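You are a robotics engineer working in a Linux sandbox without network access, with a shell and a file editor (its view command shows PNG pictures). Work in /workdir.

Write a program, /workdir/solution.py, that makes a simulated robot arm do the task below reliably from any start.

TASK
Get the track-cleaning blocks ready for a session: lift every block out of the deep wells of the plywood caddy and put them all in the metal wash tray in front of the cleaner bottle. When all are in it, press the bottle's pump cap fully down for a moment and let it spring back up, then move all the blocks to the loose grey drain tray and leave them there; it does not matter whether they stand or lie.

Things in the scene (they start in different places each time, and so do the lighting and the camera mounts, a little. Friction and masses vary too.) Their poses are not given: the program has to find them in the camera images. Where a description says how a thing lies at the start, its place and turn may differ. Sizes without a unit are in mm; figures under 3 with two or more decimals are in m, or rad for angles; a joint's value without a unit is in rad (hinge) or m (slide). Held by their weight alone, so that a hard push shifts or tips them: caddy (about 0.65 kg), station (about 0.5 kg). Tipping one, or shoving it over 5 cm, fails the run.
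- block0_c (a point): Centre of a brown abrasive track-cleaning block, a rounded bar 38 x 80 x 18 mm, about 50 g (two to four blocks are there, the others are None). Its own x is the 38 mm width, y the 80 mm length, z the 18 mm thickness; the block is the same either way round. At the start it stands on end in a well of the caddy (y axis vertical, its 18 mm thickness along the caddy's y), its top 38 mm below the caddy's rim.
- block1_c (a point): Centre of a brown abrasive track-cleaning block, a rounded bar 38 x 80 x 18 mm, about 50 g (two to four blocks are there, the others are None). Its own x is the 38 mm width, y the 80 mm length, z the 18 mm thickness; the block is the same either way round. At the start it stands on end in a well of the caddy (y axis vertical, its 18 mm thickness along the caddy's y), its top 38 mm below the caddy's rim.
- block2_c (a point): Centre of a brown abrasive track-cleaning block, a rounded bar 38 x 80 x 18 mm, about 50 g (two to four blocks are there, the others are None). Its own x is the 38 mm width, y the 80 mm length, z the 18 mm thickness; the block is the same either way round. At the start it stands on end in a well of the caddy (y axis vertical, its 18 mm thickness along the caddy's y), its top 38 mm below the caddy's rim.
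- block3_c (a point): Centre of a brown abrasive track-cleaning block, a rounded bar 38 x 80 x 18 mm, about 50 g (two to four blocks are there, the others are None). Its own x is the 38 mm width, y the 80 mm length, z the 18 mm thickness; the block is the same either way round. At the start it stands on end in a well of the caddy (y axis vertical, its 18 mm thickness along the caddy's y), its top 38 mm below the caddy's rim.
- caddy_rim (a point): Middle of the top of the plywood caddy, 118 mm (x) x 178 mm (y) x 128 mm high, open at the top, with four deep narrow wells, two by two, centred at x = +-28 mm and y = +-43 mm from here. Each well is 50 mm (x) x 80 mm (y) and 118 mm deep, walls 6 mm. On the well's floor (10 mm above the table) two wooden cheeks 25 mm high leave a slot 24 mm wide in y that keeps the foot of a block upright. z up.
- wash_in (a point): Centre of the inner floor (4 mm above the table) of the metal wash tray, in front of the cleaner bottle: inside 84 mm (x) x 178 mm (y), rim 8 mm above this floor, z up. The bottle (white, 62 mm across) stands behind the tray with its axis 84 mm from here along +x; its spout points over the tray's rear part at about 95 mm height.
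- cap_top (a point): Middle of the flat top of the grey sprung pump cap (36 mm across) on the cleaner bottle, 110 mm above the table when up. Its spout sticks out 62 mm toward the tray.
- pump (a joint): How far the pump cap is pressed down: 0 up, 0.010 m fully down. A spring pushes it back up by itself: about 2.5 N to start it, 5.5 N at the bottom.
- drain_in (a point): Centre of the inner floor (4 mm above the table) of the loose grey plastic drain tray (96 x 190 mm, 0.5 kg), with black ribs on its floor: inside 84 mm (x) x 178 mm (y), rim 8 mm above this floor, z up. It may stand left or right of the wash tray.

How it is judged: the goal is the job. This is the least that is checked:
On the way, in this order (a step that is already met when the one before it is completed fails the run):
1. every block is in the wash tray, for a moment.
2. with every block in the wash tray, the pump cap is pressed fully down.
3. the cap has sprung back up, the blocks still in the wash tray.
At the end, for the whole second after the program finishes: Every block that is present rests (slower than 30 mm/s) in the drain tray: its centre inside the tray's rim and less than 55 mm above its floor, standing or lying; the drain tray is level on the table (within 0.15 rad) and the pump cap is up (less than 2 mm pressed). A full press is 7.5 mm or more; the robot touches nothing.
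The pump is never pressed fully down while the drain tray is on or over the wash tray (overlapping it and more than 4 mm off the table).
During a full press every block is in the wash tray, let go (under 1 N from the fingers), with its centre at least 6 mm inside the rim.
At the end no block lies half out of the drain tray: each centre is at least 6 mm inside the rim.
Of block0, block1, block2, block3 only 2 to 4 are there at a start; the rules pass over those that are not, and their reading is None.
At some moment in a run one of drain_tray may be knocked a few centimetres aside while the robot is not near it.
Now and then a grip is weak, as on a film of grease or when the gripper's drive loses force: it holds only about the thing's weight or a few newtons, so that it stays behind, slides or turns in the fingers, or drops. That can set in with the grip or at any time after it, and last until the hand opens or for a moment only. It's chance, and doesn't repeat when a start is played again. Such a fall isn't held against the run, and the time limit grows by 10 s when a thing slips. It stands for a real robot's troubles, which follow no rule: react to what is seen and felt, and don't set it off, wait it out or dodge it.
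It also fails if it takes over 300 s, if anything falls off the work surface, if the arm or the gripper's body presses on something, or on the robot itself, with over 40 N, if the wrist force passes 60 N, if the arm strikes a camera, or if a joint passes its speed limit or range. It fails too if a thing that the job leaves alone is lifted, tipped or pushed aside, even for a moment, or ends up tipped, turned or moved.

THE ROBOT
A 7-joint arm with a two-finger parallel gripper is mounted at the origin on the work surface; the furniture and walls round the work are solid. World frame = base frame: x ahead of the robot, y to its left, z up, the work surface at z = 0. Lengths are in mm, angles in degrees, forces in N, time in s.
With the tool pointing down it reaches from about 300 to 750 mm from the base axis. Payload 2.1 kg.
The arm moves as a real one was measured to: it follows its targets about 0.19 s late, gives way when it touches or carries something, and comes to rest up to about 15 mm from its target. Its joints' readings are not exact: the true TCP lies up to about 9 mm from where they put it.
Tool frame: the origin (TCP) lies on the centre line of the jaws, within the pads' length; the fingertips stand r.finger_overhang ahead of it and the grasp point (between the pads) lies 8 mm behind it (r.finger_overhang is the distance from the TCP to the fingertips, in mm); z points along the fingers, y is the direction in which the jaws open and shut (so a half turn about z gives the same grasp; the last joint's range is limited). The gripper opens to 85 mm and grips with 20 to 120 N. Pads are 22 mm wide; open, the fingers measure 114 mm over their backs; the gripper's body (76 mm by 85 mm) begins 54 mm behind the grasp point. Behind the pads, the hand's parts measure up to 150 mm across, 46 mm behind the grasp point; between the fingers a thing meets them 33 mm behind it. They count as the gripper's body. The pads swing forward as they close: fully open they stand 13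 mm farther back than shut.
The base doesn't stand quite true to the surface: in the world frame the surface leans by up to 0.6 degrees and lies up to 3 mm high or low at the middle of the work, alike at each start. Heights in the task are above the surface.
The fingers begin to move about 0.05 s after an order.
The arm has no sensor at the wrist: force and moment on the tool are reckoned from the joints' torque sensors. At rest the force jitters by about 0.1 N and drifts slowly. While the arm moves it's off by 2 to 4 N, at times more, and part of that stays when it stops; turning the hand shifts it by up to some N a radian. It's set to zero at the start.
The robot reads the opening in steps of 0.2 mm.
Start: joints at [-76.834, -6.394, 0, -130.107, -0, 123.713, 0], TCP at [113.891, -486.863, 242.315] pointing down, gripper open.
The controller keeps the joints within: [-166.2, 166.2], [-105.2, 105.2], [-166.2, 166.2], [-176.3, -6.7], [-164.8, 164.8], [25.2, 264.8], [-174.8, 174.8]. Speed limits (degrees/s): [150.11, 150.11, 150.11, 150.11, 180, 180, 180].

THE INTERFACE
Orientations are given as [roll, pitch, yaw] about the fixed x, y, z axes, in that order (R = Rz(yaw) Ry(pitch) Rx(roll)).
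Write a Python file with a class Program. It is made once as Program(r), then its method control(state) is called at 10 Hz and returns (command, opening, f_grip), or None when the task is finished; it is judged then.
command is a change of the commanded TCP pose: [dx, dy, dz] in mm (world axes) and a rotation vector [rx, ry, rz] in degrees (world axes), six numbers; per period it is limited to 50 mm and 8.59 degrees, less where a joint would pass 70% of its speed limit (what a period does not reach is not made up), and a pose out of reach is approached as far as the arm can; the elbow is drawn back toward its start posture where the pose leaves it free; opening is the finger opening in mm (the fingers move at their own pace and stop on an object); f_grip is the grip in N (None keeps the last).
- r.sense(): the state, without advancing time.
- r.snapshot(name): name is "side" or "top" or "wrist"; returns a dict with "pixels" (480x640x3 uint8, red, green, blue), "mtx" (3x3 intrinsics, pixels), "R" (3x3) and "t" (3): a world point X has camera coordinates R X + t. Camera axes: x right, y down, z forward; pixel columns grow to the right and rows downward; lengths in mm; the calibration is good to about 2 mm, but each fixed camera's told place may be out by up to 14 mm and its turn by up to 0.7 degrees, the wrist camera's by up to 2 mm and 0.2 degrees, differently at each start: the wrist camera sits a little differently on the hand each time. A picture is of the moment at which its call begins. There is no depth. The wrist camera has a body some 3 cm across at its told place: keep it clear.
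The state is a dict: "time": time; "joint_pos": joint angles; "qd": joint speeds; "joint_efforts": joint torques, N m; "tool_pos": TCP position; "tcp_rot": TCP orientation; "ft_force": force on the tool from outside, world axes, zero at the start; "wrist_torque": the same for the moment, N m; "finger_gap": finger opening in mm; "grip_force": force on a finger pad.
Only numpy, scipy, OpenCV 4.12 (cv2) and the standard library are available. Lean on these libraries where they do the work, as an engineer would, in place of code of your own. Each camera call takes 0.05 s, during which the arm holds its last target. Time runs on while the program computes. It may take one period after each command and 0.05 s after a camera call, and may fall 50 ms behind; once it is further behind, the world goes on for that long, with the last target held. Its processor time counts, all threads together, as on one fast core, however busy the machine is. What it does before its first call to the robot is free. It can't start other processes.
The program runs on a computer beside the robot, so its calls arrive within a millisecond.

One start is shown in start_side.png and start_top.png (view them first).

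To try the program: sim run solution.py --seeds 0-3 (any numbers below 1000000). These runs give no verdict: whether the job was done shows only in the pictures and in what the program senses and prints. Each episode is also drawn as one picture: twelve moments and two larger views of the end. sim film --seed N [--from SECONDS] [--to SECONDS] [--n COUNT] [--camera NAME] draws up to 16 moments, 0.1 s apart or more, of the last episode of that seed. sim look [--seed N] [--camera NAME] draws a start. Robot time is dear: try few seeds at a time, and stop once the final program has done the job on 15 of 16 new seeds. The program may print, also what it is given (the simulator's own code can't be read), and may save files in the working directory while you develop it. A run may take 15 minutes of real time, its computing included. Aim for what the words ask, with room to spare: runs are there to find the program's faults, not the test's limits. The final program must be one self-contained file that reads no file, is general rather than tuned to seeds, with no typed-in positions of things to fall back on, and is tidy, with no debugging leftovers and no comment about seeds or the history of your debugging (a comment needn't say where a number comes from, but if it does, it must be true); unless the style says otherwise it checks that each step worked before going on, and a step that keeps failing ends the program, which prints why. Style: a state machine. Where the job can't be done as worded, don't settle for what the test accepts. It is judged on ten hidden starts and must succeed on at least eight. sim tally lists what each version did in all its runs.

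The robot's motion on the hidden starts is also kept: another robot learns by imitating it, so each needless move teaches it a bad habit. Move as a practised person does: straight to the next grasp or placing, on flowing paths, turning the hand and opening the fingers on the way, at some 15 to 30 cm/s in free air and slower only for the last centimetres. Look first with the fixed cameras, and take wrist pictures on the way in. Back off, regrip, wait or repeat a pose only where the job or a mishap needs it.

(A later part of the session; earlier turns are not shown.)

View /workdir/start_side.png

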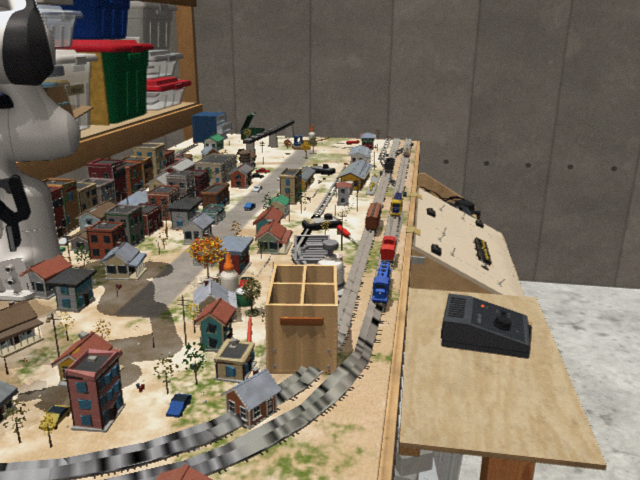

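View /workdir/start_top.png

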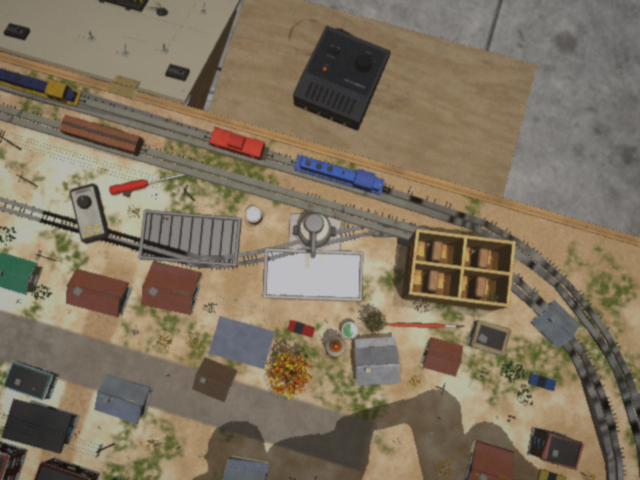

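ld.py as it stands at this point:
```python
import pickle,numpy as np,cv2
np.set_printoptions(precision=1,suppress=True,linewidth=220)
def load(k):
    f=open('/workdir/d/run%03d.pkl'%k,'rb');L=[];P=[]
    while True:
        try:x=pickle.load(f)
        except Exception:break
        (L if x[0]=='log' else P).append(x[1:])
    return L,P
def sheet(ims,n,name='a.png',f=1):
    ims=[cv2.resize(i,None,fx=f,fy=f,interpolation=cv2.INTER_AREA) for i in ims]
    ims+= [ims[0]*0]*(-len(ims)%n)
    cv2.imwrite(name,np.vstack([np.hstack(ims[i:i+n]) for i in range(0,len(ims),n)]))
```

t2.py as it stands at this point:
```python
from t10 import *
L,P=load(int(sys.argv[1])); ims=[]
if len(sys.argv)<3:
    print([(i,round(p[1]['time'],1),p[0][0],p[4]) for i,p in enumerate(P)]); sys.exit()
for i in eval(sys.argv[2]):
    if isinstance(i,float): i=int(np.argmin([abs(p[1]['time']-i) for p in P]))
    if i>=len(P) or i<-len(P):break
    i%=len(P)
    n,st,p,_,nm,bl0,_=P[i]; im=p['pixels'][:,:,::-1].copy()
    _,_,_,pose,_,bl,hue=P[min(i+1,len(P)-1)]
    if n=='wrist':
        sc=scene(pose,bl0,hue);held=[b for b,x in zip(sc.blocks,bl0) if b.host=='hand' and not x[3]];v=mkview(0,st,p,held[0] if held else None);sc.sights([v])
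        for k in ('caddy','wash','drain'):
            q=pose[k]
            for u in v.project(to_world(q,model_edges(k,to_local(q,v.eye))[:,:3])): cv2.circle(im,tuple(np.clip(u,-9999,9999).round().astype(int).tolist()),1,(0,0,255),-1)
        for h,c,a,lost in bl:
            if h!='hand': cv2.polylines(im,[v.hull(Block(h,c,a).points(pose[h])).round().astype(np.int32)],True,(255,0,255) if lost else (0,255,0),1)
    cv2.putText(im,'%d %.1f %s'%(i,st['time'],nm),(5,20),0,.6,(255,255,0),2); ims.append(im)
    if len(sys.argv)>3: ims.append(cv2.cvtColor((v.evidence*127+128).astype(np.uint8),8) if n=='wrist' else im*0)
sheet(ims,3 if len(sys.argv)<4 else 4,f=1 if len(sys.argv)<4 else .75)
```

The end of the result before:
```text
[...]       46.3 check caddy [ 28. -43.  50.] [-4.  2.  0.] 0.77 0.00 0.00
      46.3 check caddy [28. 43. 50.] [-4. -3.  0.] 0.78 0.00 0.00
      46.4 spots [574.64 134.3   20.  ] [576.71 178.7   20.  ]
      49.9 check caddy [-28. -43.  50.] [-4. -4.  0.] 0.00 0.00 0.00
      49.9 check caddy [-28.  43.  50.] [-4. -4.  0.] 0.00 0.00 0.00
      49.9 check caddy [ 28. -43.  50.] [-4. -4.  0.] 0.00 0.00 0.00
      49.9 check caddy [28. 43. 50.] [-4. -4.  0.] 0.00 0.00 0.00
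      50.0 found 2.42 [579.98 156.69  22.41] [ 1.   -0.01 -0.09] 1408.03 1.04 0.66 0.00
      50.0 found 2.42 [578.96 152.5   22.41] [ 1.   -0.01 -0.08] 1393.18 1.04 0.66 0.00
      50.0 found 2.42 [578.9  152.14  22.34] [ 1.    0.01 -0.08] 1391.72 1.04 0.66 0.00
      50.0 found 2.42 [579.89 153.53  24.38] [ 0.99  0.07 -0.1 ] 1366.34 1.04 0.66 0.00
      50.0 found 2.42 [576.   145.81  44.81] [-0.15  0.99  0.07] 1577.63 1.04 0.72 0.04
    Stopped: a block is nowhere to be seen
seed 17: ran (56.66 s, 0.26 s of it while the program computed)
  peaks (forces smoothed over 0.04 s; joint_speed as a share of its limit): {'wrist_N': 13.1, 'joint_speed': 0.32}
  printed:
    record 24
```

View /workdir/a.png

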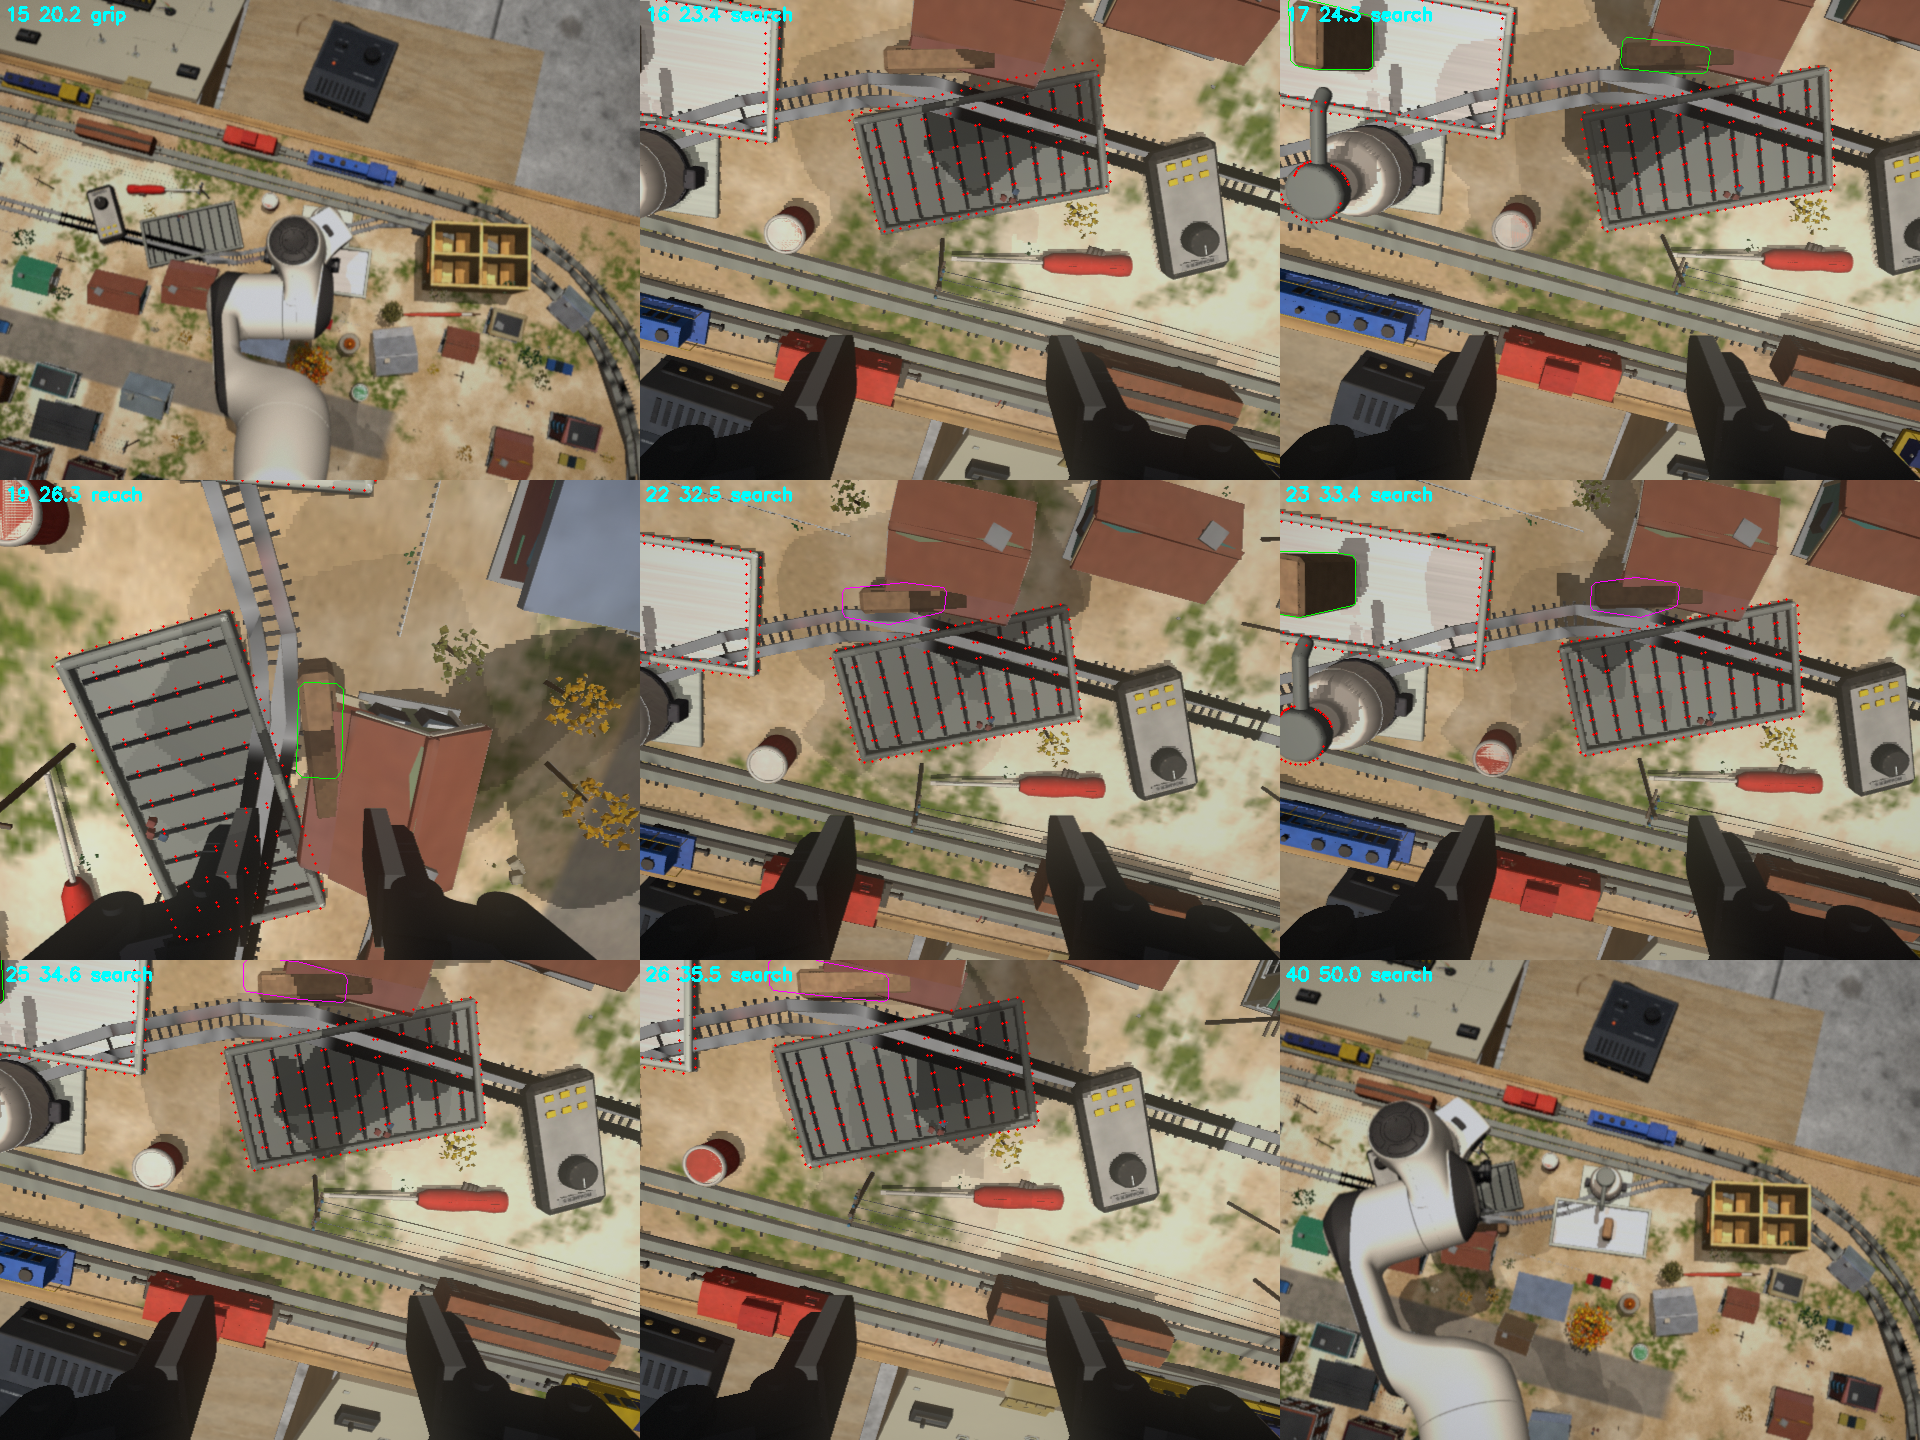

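```bash
cd /workdir && export OMP_NUM_THREADS=1 OPENBLAS_NUM_THREADS=1; cat > df.py <<'E'
from ld import *
import sys
ims=[]
for k in eval(sys.argv[1]):
    L,P=load(k);T=[p for p in P if p[0]=='top'];a,b=[t[2]['pixels'][:,:,::-1].copy() for t in (T[0],T[-1])]
    d=cv2.GaussianBlur(cv2.absdiff(a,b),(0,0),1).max(2)
    c=(b*.45).astype(np.uint8);c[d>22]=b[d>22]
    cv2.putText(a,str(k),(5,110),0,.8,(255,255,0),2)
    ims+=[a[80:400],c[80:400]] if len(sys.argv)<3 else [a[80:400],b[80:400],c[80:400]]
sheet(ims,4 if len(sys.argv)<3 else 3,f=.78 if len(sys.argv)<3 else 1)
E
python3 df.py "range(23,29)" 1
```

View /workdir/a.png

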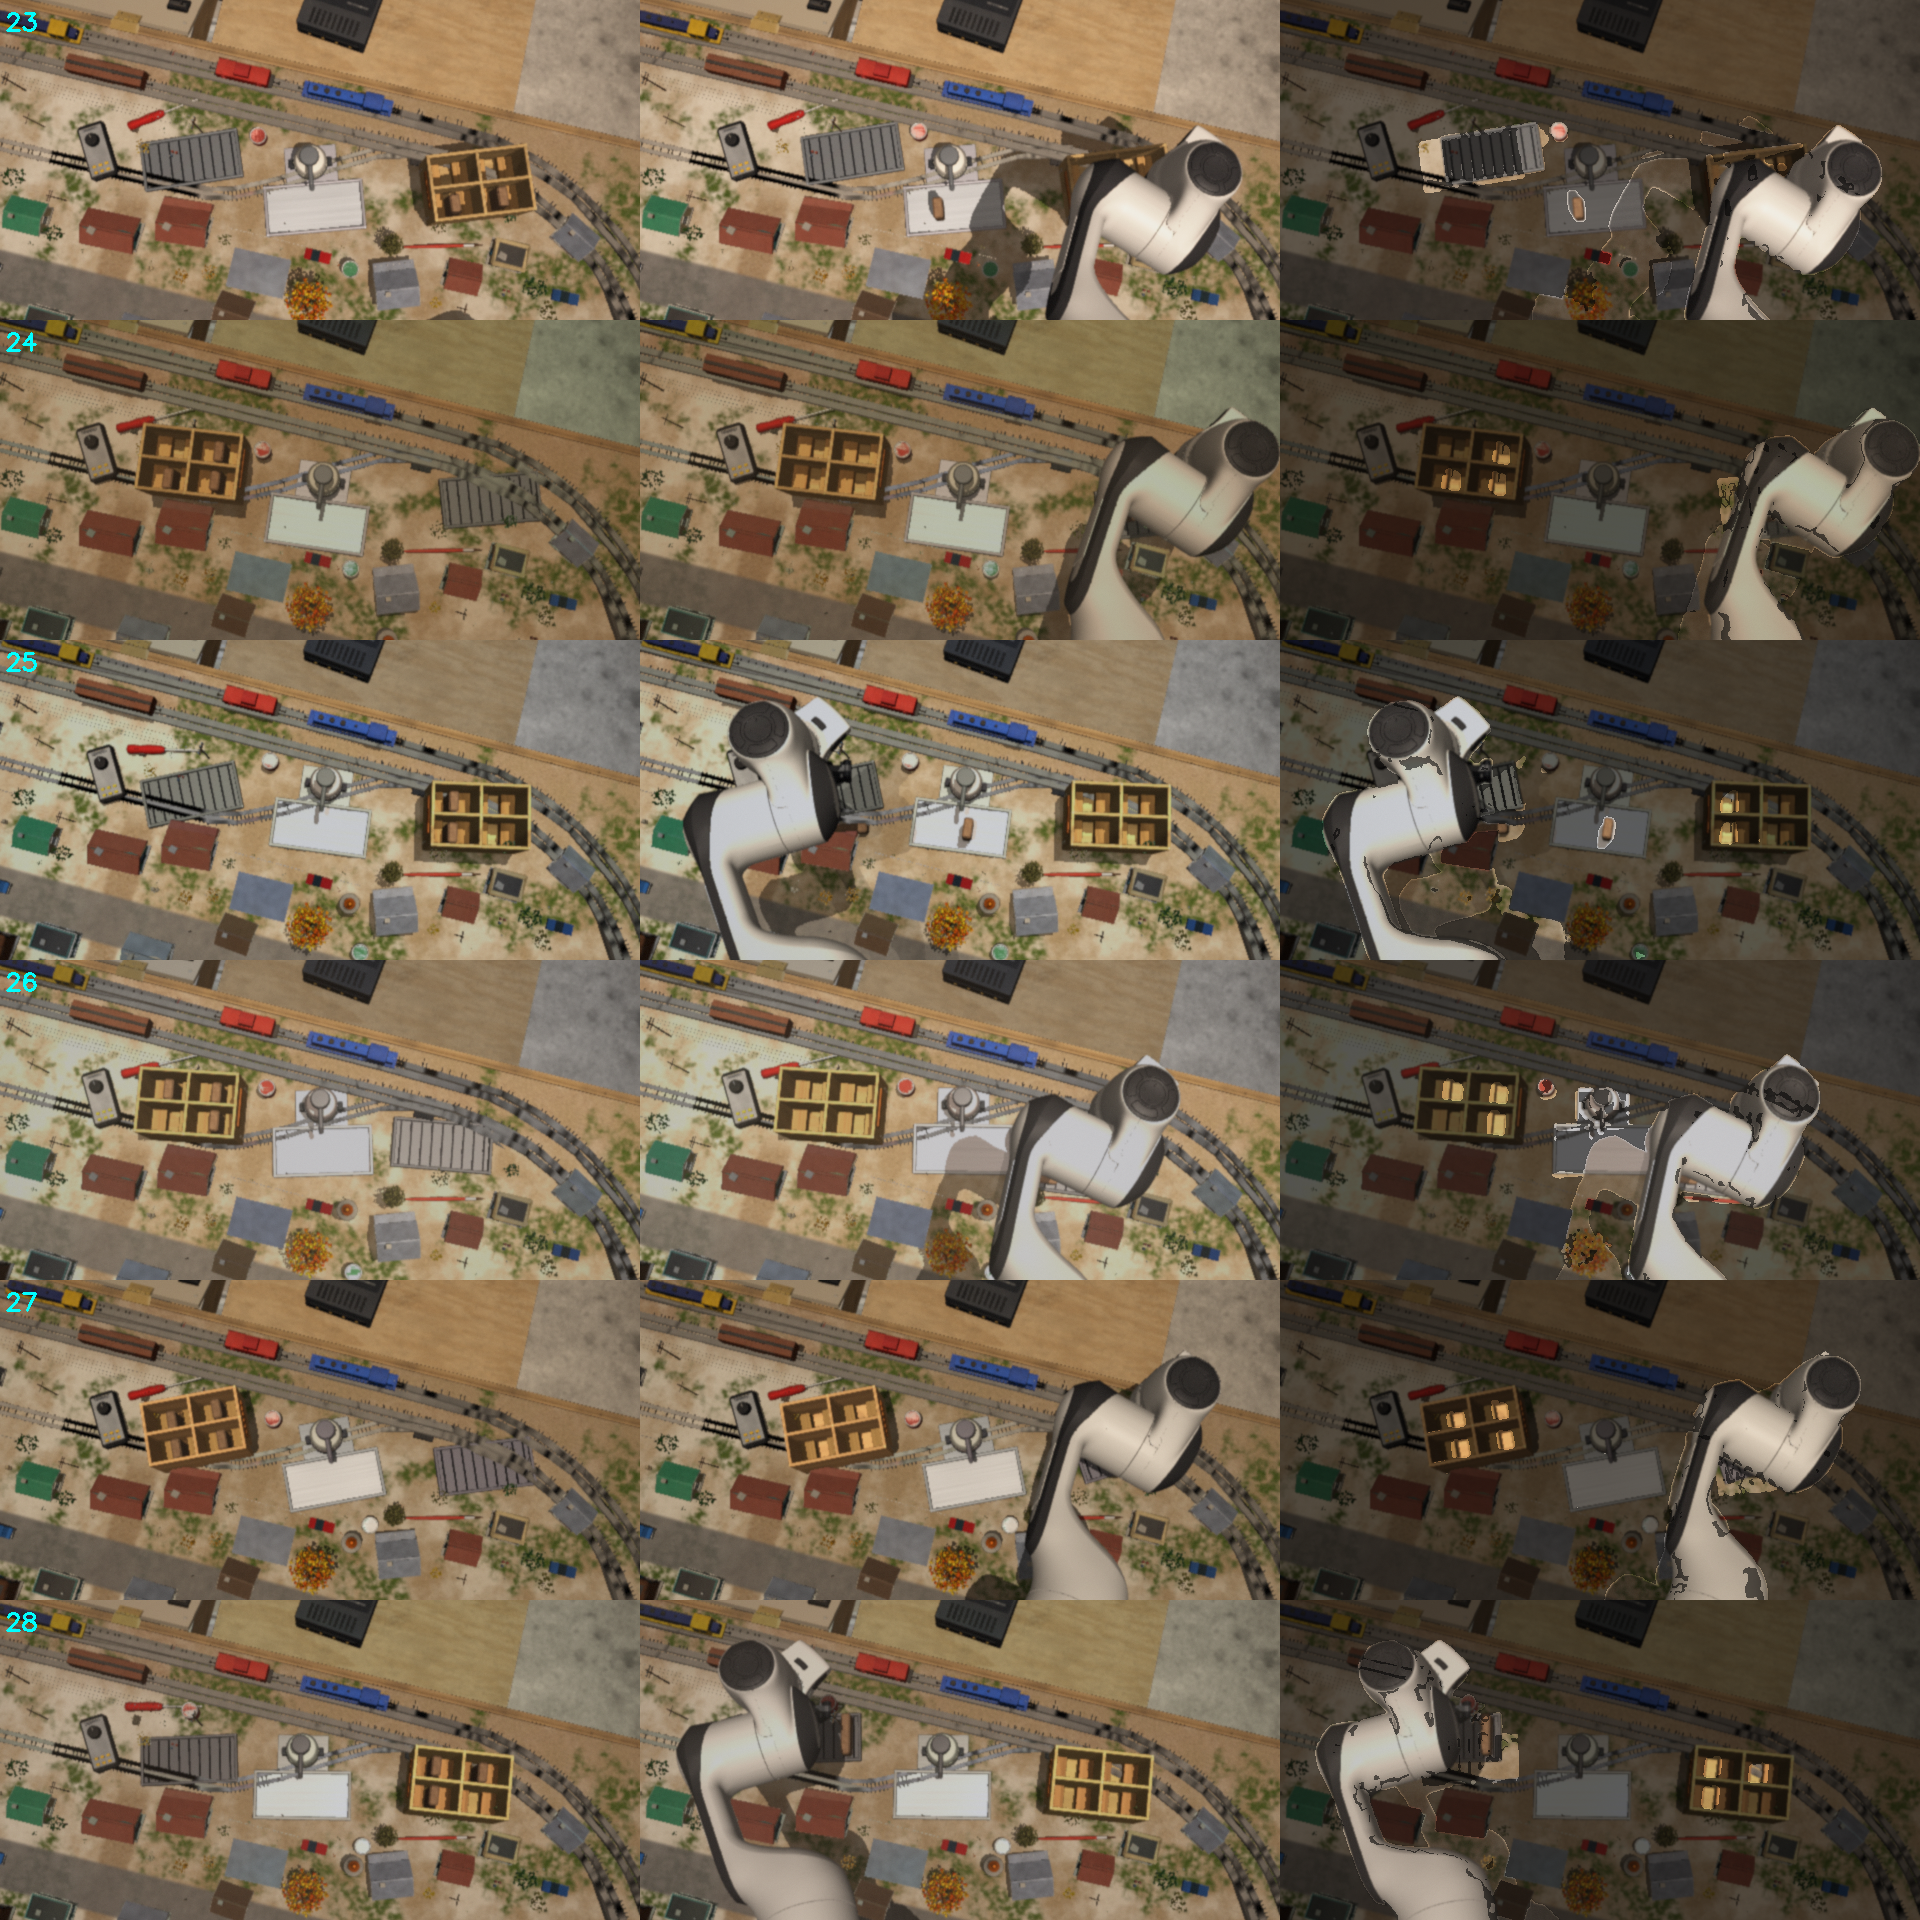

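```bash
cd /workdir && sed -n 174,329p out.txt | grep -v "check\|state\|found" | cut -c1-120 | head -90; echo; sed -n '843,$p' out.txt | grep "drain\|INJ\| s: " | grep -v check| head -30
```

View /workdir/pics/film_39_15.png

View /workdir/pics/film_39_19.png

```text
    record 26
      0.1 caddy [650.76 189.63  -0.    -4.31] 0.65
      0.1 wash [574.27 -47.79  -0.     1.36] 0.38
      0.1 drain [ 583.87 -275.46   -0.     -4.77] 0.50
      0.1 [ 0.62 -0.06  0.75 -0.23  0.62 -0.06  0.61 -0.05] 3
      3.3 slip 0.00
      3.3 refine caddy [660.04 175.56  -3.72  -5.48] -0.18 0.58 238.00
      3.6 refine caddy [658.67 174.32  -2.62  -5.73] 0.65 0.64 225.37
      3.6 hue -0.19 [ 0.53 -0.05] [ 0.53 -0.05] [ 0.53 -0.05]
      4.2 refine caddy [656.3  174.65  -3.2   -5.64] 0.38 136.53
      4.5 refine caddy [655.98 174.38  -3.38  -5.7 ] 0.30 102.47
      5.6 grip [ 1.55 -1.   -6.92 -0.5 ] 15.94
      5.6 placing [ -7.35 -46.    77.08   0.  ] 0.00
    INJECT carry 0 at 6.7
    7.1 s: the block slipped out of the fingers
      9.2 refine wash [576.65 -63.09  -2.56  -0.17] 0.28 0.59 265.09
      9.3 adopted table [656.45   2.77  11.  ] [0. 0. 1.]
      11.7 grip [0.08 0.65 0.92 0.3 ] 36.43
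      11.7 placing [-8.   69.44 12.92 90.  ] 0.00
      12.8 refine wash [577.21 -62.44  -2.53  -0.1 ] 0.25 0.25 110.34
      13.2 refine wash [577.85 -61.92  -2.48   0.16] 0.32 118.49
      14.8 set [ 2.27 -0.81 -0.17  0.56] True
      16.9 refine caddy [661.68 174.93  -3.41  -6.56] 0.27 160.02
      18.0 refine caddy [662.94 173.6   -3.46  -5.79] 0.11 138.59
      18.4 refine caddy [663.06 173.54  -3.24  -5.51] 0.18 104.73
      19.7 grip [ 1.94  1.21 -5.09 -0.27] 15.73
      19.7 placing [ -6.19 -46.    78.91   0.  ] 0.00
      21.4 refine wash [575.54 -64.89  -2.45  -0.61] 0.41 229.91
      21.8 refine wash [576.87 -65.8   -2.46  -0.63] 0.40 202.37
      23.0 set [ 1.89  0.49  4.08 -0.03] True
      24.7 refine caddy [657.55 174.3   -3.13  -5.52] 0.65 172.79
      25.5 refine caddy [654.7  174.89  -3.5   -5.48] 0.59 129.76
      25.8 refine caddy [654.02 174.82  -3.42  -5.4 ] 0.45 100.80
      26.9 grip [ 1.2   0.16 -5.73 -0.19] 15.73
      26.9 placing [ -6.82 -10.    78.27   0.  ] 0.00
      28.9 refine wash [575.89 -66.19  -2.38  -0.68] 0.44 221.10
      29.2 refine wash [576.86 -66.05  -2.37  -0.53] 0.45 200.71
      30.6 set [ 1.43  0.57  1.01 -0.03] True
      31.8 refine wash [578.33 -63.41  -2.26  -0.77] 0.50 158.41
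      33.6 press True 9.40 [-0.98  1.05 -9.4  -0.27]
      34.0 refine wash [576.56 -63.52  -2.15  -0.52] 0.31 120.69
      34.0 cap -4.00 0.76 0.76
      34.6 refine wash [576.7  -64.14  -2.16  -0.48] 0.38 121.64
      35.4 top drain [-47.65   6.98   0.    -3.56] 0.55 0.05
      35.7 grip [-0.87 -0.15 -3.78  0.16] 16.56
      35.7 placing [ -0.87 -70.    68.22   0.  ] 0.00
      37.4 refine drain [ 534.2  -285.98   -2.55   -9.36] 0.38 0.38 194.60
      37.7 refine drain [ 533.6  -286.44   -2.63   -9.25] 0.60 0.60 168.86
      38.7 set [-0.03 -0.22  0.41 -0.09] True
      40.2 refine wash [578.23 -62.75  -2.15  -0.44] 0.30 134.03
      40.7 refine wash [577.42 -62.26  -2.11  -0.47] 0.46 116.47
      41.7 top drain [-0.22  0.05 -0.    0.12] 0.52 0.52
      42.0 grip [ 0.5  -1.45 -1.73 -0.2 ] 16.77
      42.0 placing [  0.52 -30.    65.27   0.  ] 0.00
      43.6 refine drain [ 533.91 -286.24   -2.64   -9.46] 0.36 0.35 193.42
      44.0 refine drain [ 533.68 -286.3    -2.68   -9.24] 0.53 167.23
      45.2 set [ 0.44 -0.23  0.88 -0.12] True
      47.2 refine wash [576.02 -62.11  -2.02  -1.02] 0.43 132.46
      48.1 refine wash [575.27 -60.71  -2.04  -0.4 ] 0.24 67.75
      48.9 top drain [-0.18  0.22 -0.    0.08] 0.50 0.50
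      49.3 grip [1.75 1.29 3.   0.08] 36.23
      49.3 placing [-13.28  65.    12.     0.  ] 0.00
      51.3 refine drain [ 535.15 -286.7    -2.66   -9.19] 0.25 0.28 141.39
      51.6 refine drain [ 535.3  -286.31   -2.65   -9.16] 0.44 137.84
      53.1 set [ 1.41 -2.25  7.37  0.64] True
      55.1 refine drain [ 534.27 -284.02   -2.5    -9.32] 0.61 0.61 187.09
    Done: all 3 blocks are washed and in the drain tray.
seed 16: ran (51.35 s, 0.9 s of it while the program computed)
  peaks (forces smoothed over 0.04 s; joint_speed as a share of its limit): {'wrist_N': 14.73, 'joint_speed': 0.41}
  printed:
    record 25

      0.1 drain [652.91 210.06  -0.     0.68] 0.47
    INJECT carry 1 at 14.6
    15.0 s: the block slipped out of the fingers
      39.9 top drain [43.65 32.03 -0.    0.24] 0.54 -0.01
      42.0 refine drain [697.42 221.66  -1.23  -3.26] 0.25 0.32 190.25
      42.4 refine drain [694.64 222.49  -1.37  -1.16] 0.56 0.56 169.67
      46.8 top drain [ 0.17  0.13 -0.    0.21] 0.49 0.49
      49.0 refine drain [696.42 221.39  -1.39  -0.65] 0.32 0.32 186.37
      49.3 refine drain [694.71 221.67  -1.51  -0.58] 0.46 164.59
      54.6 top drain [ 0.1   0.04 -0.   -0.02] 0.46 0.46
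      57.0 refine drain [699.99 218.58  -1.57  -1.7 ] 0.45 0.46 157.18
      57.4 refine drain [697.58 219.33  -1.63  -1.29] 0.50 147.99
      61.0 refine drain [694.5  219.55  -1.77  -0.75] 0.53 0.54 188.36
    Done: all 3 blocks are washed and in the drain tray.
```

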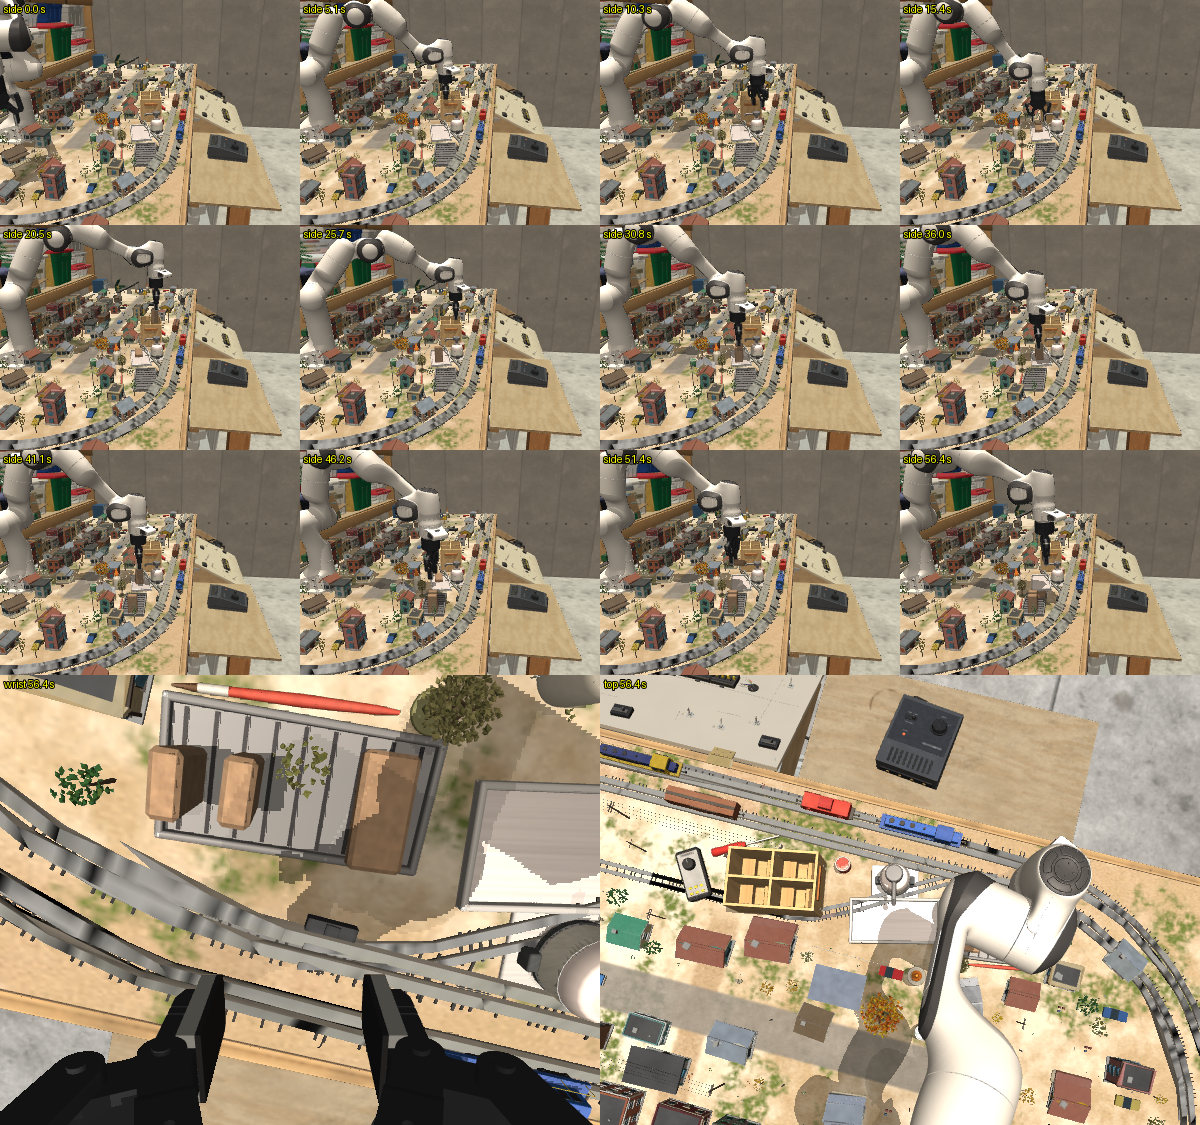

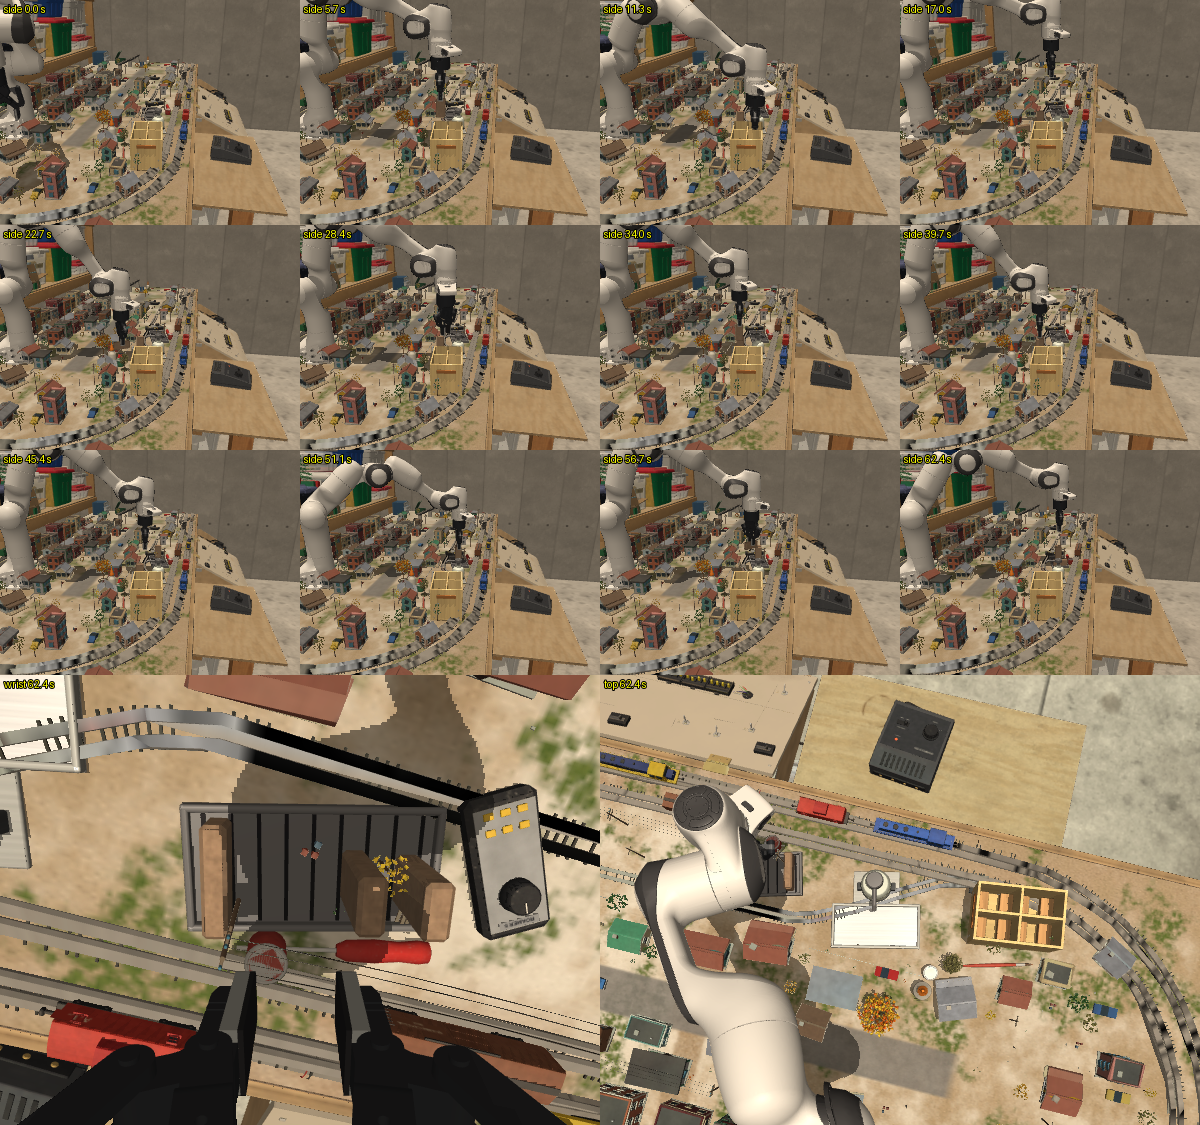

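```bash
cd /workdir && export OMP_NUM_THREADS=1 OPENBLAS_NUM_THREADS=1; python3 t2.py 23 "[10,11,13,18,19,21]" e; sed -n 4,174p out.txt | grep -v "refine\|state" | sed -n 18,80p; grep -c "slipped" all.txt
```

View /workdir/a.png

```text
      10.9 check caddy [-28. -43.  50.] [2. 0. 0.] 0.49 0.96 0.00
      12.7 grip [ 3.08 -0.68 -7.44  0.14] 15.94
      12.7 placing [ -5.48 -14.    76.56   0.  ] 0.00
    INJECT carry 1 at 13.7
    14.1 s: the block slipped out of the fingers
      16.1 check caddy [-28. -43.  50.] [2. 4. 0.] 0.96 0.65 0.00
      16.1 adopted caddy [-27. -41.  50.] [0. 1. 0.]
      16.3 check caddy [-27. -41.  50.] [0. 4. 0.] 1.04 0.86 0.00
      17.1 check caddy [-27. -39.  50.] [-2.  4.  0.] 0.43 0.86 0.00
      18.5 grip [ 1.33 -0.87  1.69  0.1 ] 0.21
    18.5 s: the fingers missed the block
      19.4 check caddy [-28. -37.  50.] [2. 4. 0.] 0.54 0.92 0.00
      19.7 check caddy [-27. -35.  50.] [2. 4. 0.] 0.50 0.95 0.00
      21.1 grip [ 2.    0.15  1.57 -0.31] 0.21
    21.1 s: the fingers missed the block
      23.9 check caddy [-28. -43.  50.] [4. 4. 0.] 1.04 0.83 0.00
      23.9 check caddy [-28.  43.  50.] [-4. -4.  0.] 1.00 0.00 0.00
      23.9 check caddy [ 28. -43.  50.] [-4.  1.  0.] 0.63 0.01 0.00
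      23.9 check caddy [28. 43. 50.] [-4. -4.  0.] 0.61 0.00 0.00
      24.0 found 35.51 [ 562.33 -380.73   76.72] [0.08 1.   0.01] 3968.66 1.03 0.89 0.06
      24.0 found 35.51 [ 563.47 -380.5    77.07] [0.1  0.99 0.01] 3941.24 1.04 0.89 0.06
      24.0 found 35.51 [ 562.19 -380.83   76.73] [0.08 1.   0.01] 3976.90 1.03 0.89 0.06
      24.0 found 35.51 [ 562.09 -380.34   76.36] [0.05 1.   0.01] 3981.45 1.03 0.90 0.06
      24.0 found 35.51 [ 562.59 -380.85   76.84] [0.08 1.   0.03] 3977.79 1.04 0.89 0.06
      24.0 adopted caddy [-24.61 -31.35  75.85] [0.05 1.   0.01]
      24.3 check caddy [-24.61 -31.35  75.85] [0. 0. 0.] 1.03 0.88 0.00
      24.9 check caddy [-24.61 -31.35  75.85] [-2.  2.  0.] 1.02 0.51 0.00
    24.9 s: a block is not where it was
      27.3 check caddy [-28. -43.  50.] [4. 4. 0.] 1.04 0.82 0.00
      27.3 check caddy [-28.  43.  50.] [-4. -4.  0.] 1.01 0.00 0.00
      27.3 check caddy [ 28. -43.  50.] [-4.  1.  0.] 0.64 0.01 0.00
      27.3 check caddy [28. 43. 50.] [-4. -4.  0.] 0.63 0.00 0.00
      27.4 found 35.46 [ 561.67 -380.62   76.42] [0.05 1.   0.03] 3947.64 1.03 0.89 0.06
      27.4 found 35.46 [ 563.34 -380.22   76.66] [0.08 1.   0.01] 3876.98 1.03 0.88 0.05
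      27.4 found 35.46 [ 562.88 -380.83   76.8 ] [0.08 1.   0.03] 3943.56 1.03 0.89 0.06
      27.4 found 35.46 [ 562.77 -380.38   76.78] [0.08 1.   0.03] 3951.90 1.03 0.89 0.06
      27.4 found 35.46 [ 562.6  -380.89   76.42] [0.05 1.   0.03] 3947.82 1.04 0.89 0.06
      27.4 adopted caddy [-24.03 -32.02  75.96] [0.05 1.   0.03]
      27.8 check caddy [-24.03 -32.02  75.96] [-2.  1.  0.] 1.03 0.90 0.00
      28.4 check caddy [-25.03 -31.52  75.96] [-4.  1.  0.] 1.02 0.52 0.00
    28.4 s: a block is not where it was
      30.8 check caddy [-28. -43.  50.] [4. 4. 0.] 1.04 0.82 0.00
      30.8 check caddy [-28.  43.  50.] [-4. -4.  0.] 1.01 0.00 0.00
      30.8 check caddy [ 28. -43.  50.] [-4.  0.  0.] 0.64 0.01 0.00
      30.8 check caddy [28. 43. 50.] [-4. -4.  0.] 0.63 0.00 0.00
      30.9 found 35.43 [ 563.65 -380.72   76.98] [0.1  0.99 0.01] 3877.55 1.03 0.88 0.06
      30.9 found 35.43 [ 563.51 -380.43   76.99] [0.1  0.99 0.01] 3902.33 1.04 0.88 0.06
      30.9 found 35.43 [ 562.77 -380.51   76.73] [0.08 1.   0.03] 3951.80 1.03 0.89 0.06
      30.9 found 35.43 [ 562.49 -380.88   76.75] [-0.08  1.   -0.03] 3942.03 1.03 0.89 0.06
      30.9 found 35.43 [ 562.43 -380.13   76.97] [0.1  0.99 0.01] 3877.25 1.03 0.88 0.06
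      30.9 adopted caddy [-23.82 -31.6   76.3 ] [0.08 1.   0.03]
      31.2 check caddy [-23.82 -31.6   76.3 ] [0. 1. 0.] 1.04 0.91 0.00
      31.9 check caddy [-23.82 -31.1   76.3 ] [-4.  1.  0.] 1.03 0.52 0.00
    31.9 s: a block is not where it was
      34.3 check caddy [-28. -43.  50.] [4. 4. 0.] 1.04 0.82 0.00
      34.3 check caddy [-28.  43.  50.] [-4. -4.  0.] 1.01 0.00 0.00
      34.3 check caddy [ 28. -43.  50.] [-4.  2.  0.] 0.64 0.01 0.00
      34.3 check caddy [28. 43. 50.] [-4. -4.  0.] 0.63 0.00 0.00
      34.4 found 35.42 [ 562.62 -380.35   76.75] [0.08 1.   0.03] 3918.37 1.03 0.88 0.06
      34.4 found 35.42 [ 562.04 -380.65   76.77] [0.08 1.   0.03] 3945.27 1.03 0.89 0.06
      34.4 found 35.42 [ 561.9  -380.42   76.39] [0.05 1.   0.03] 3921.17 1.04 0.88 0.06
      34.4 found 35.42 [ 562.56 -380.8    76.76] [0.08 1.   0.03] 3917.40 1.03 0.88 0.06
      34.4 found 35.42 [ 562.72 -380.11   76.75] [0.08 1.   0.03] 3915.99 1.04 0.88 0.06
7
```

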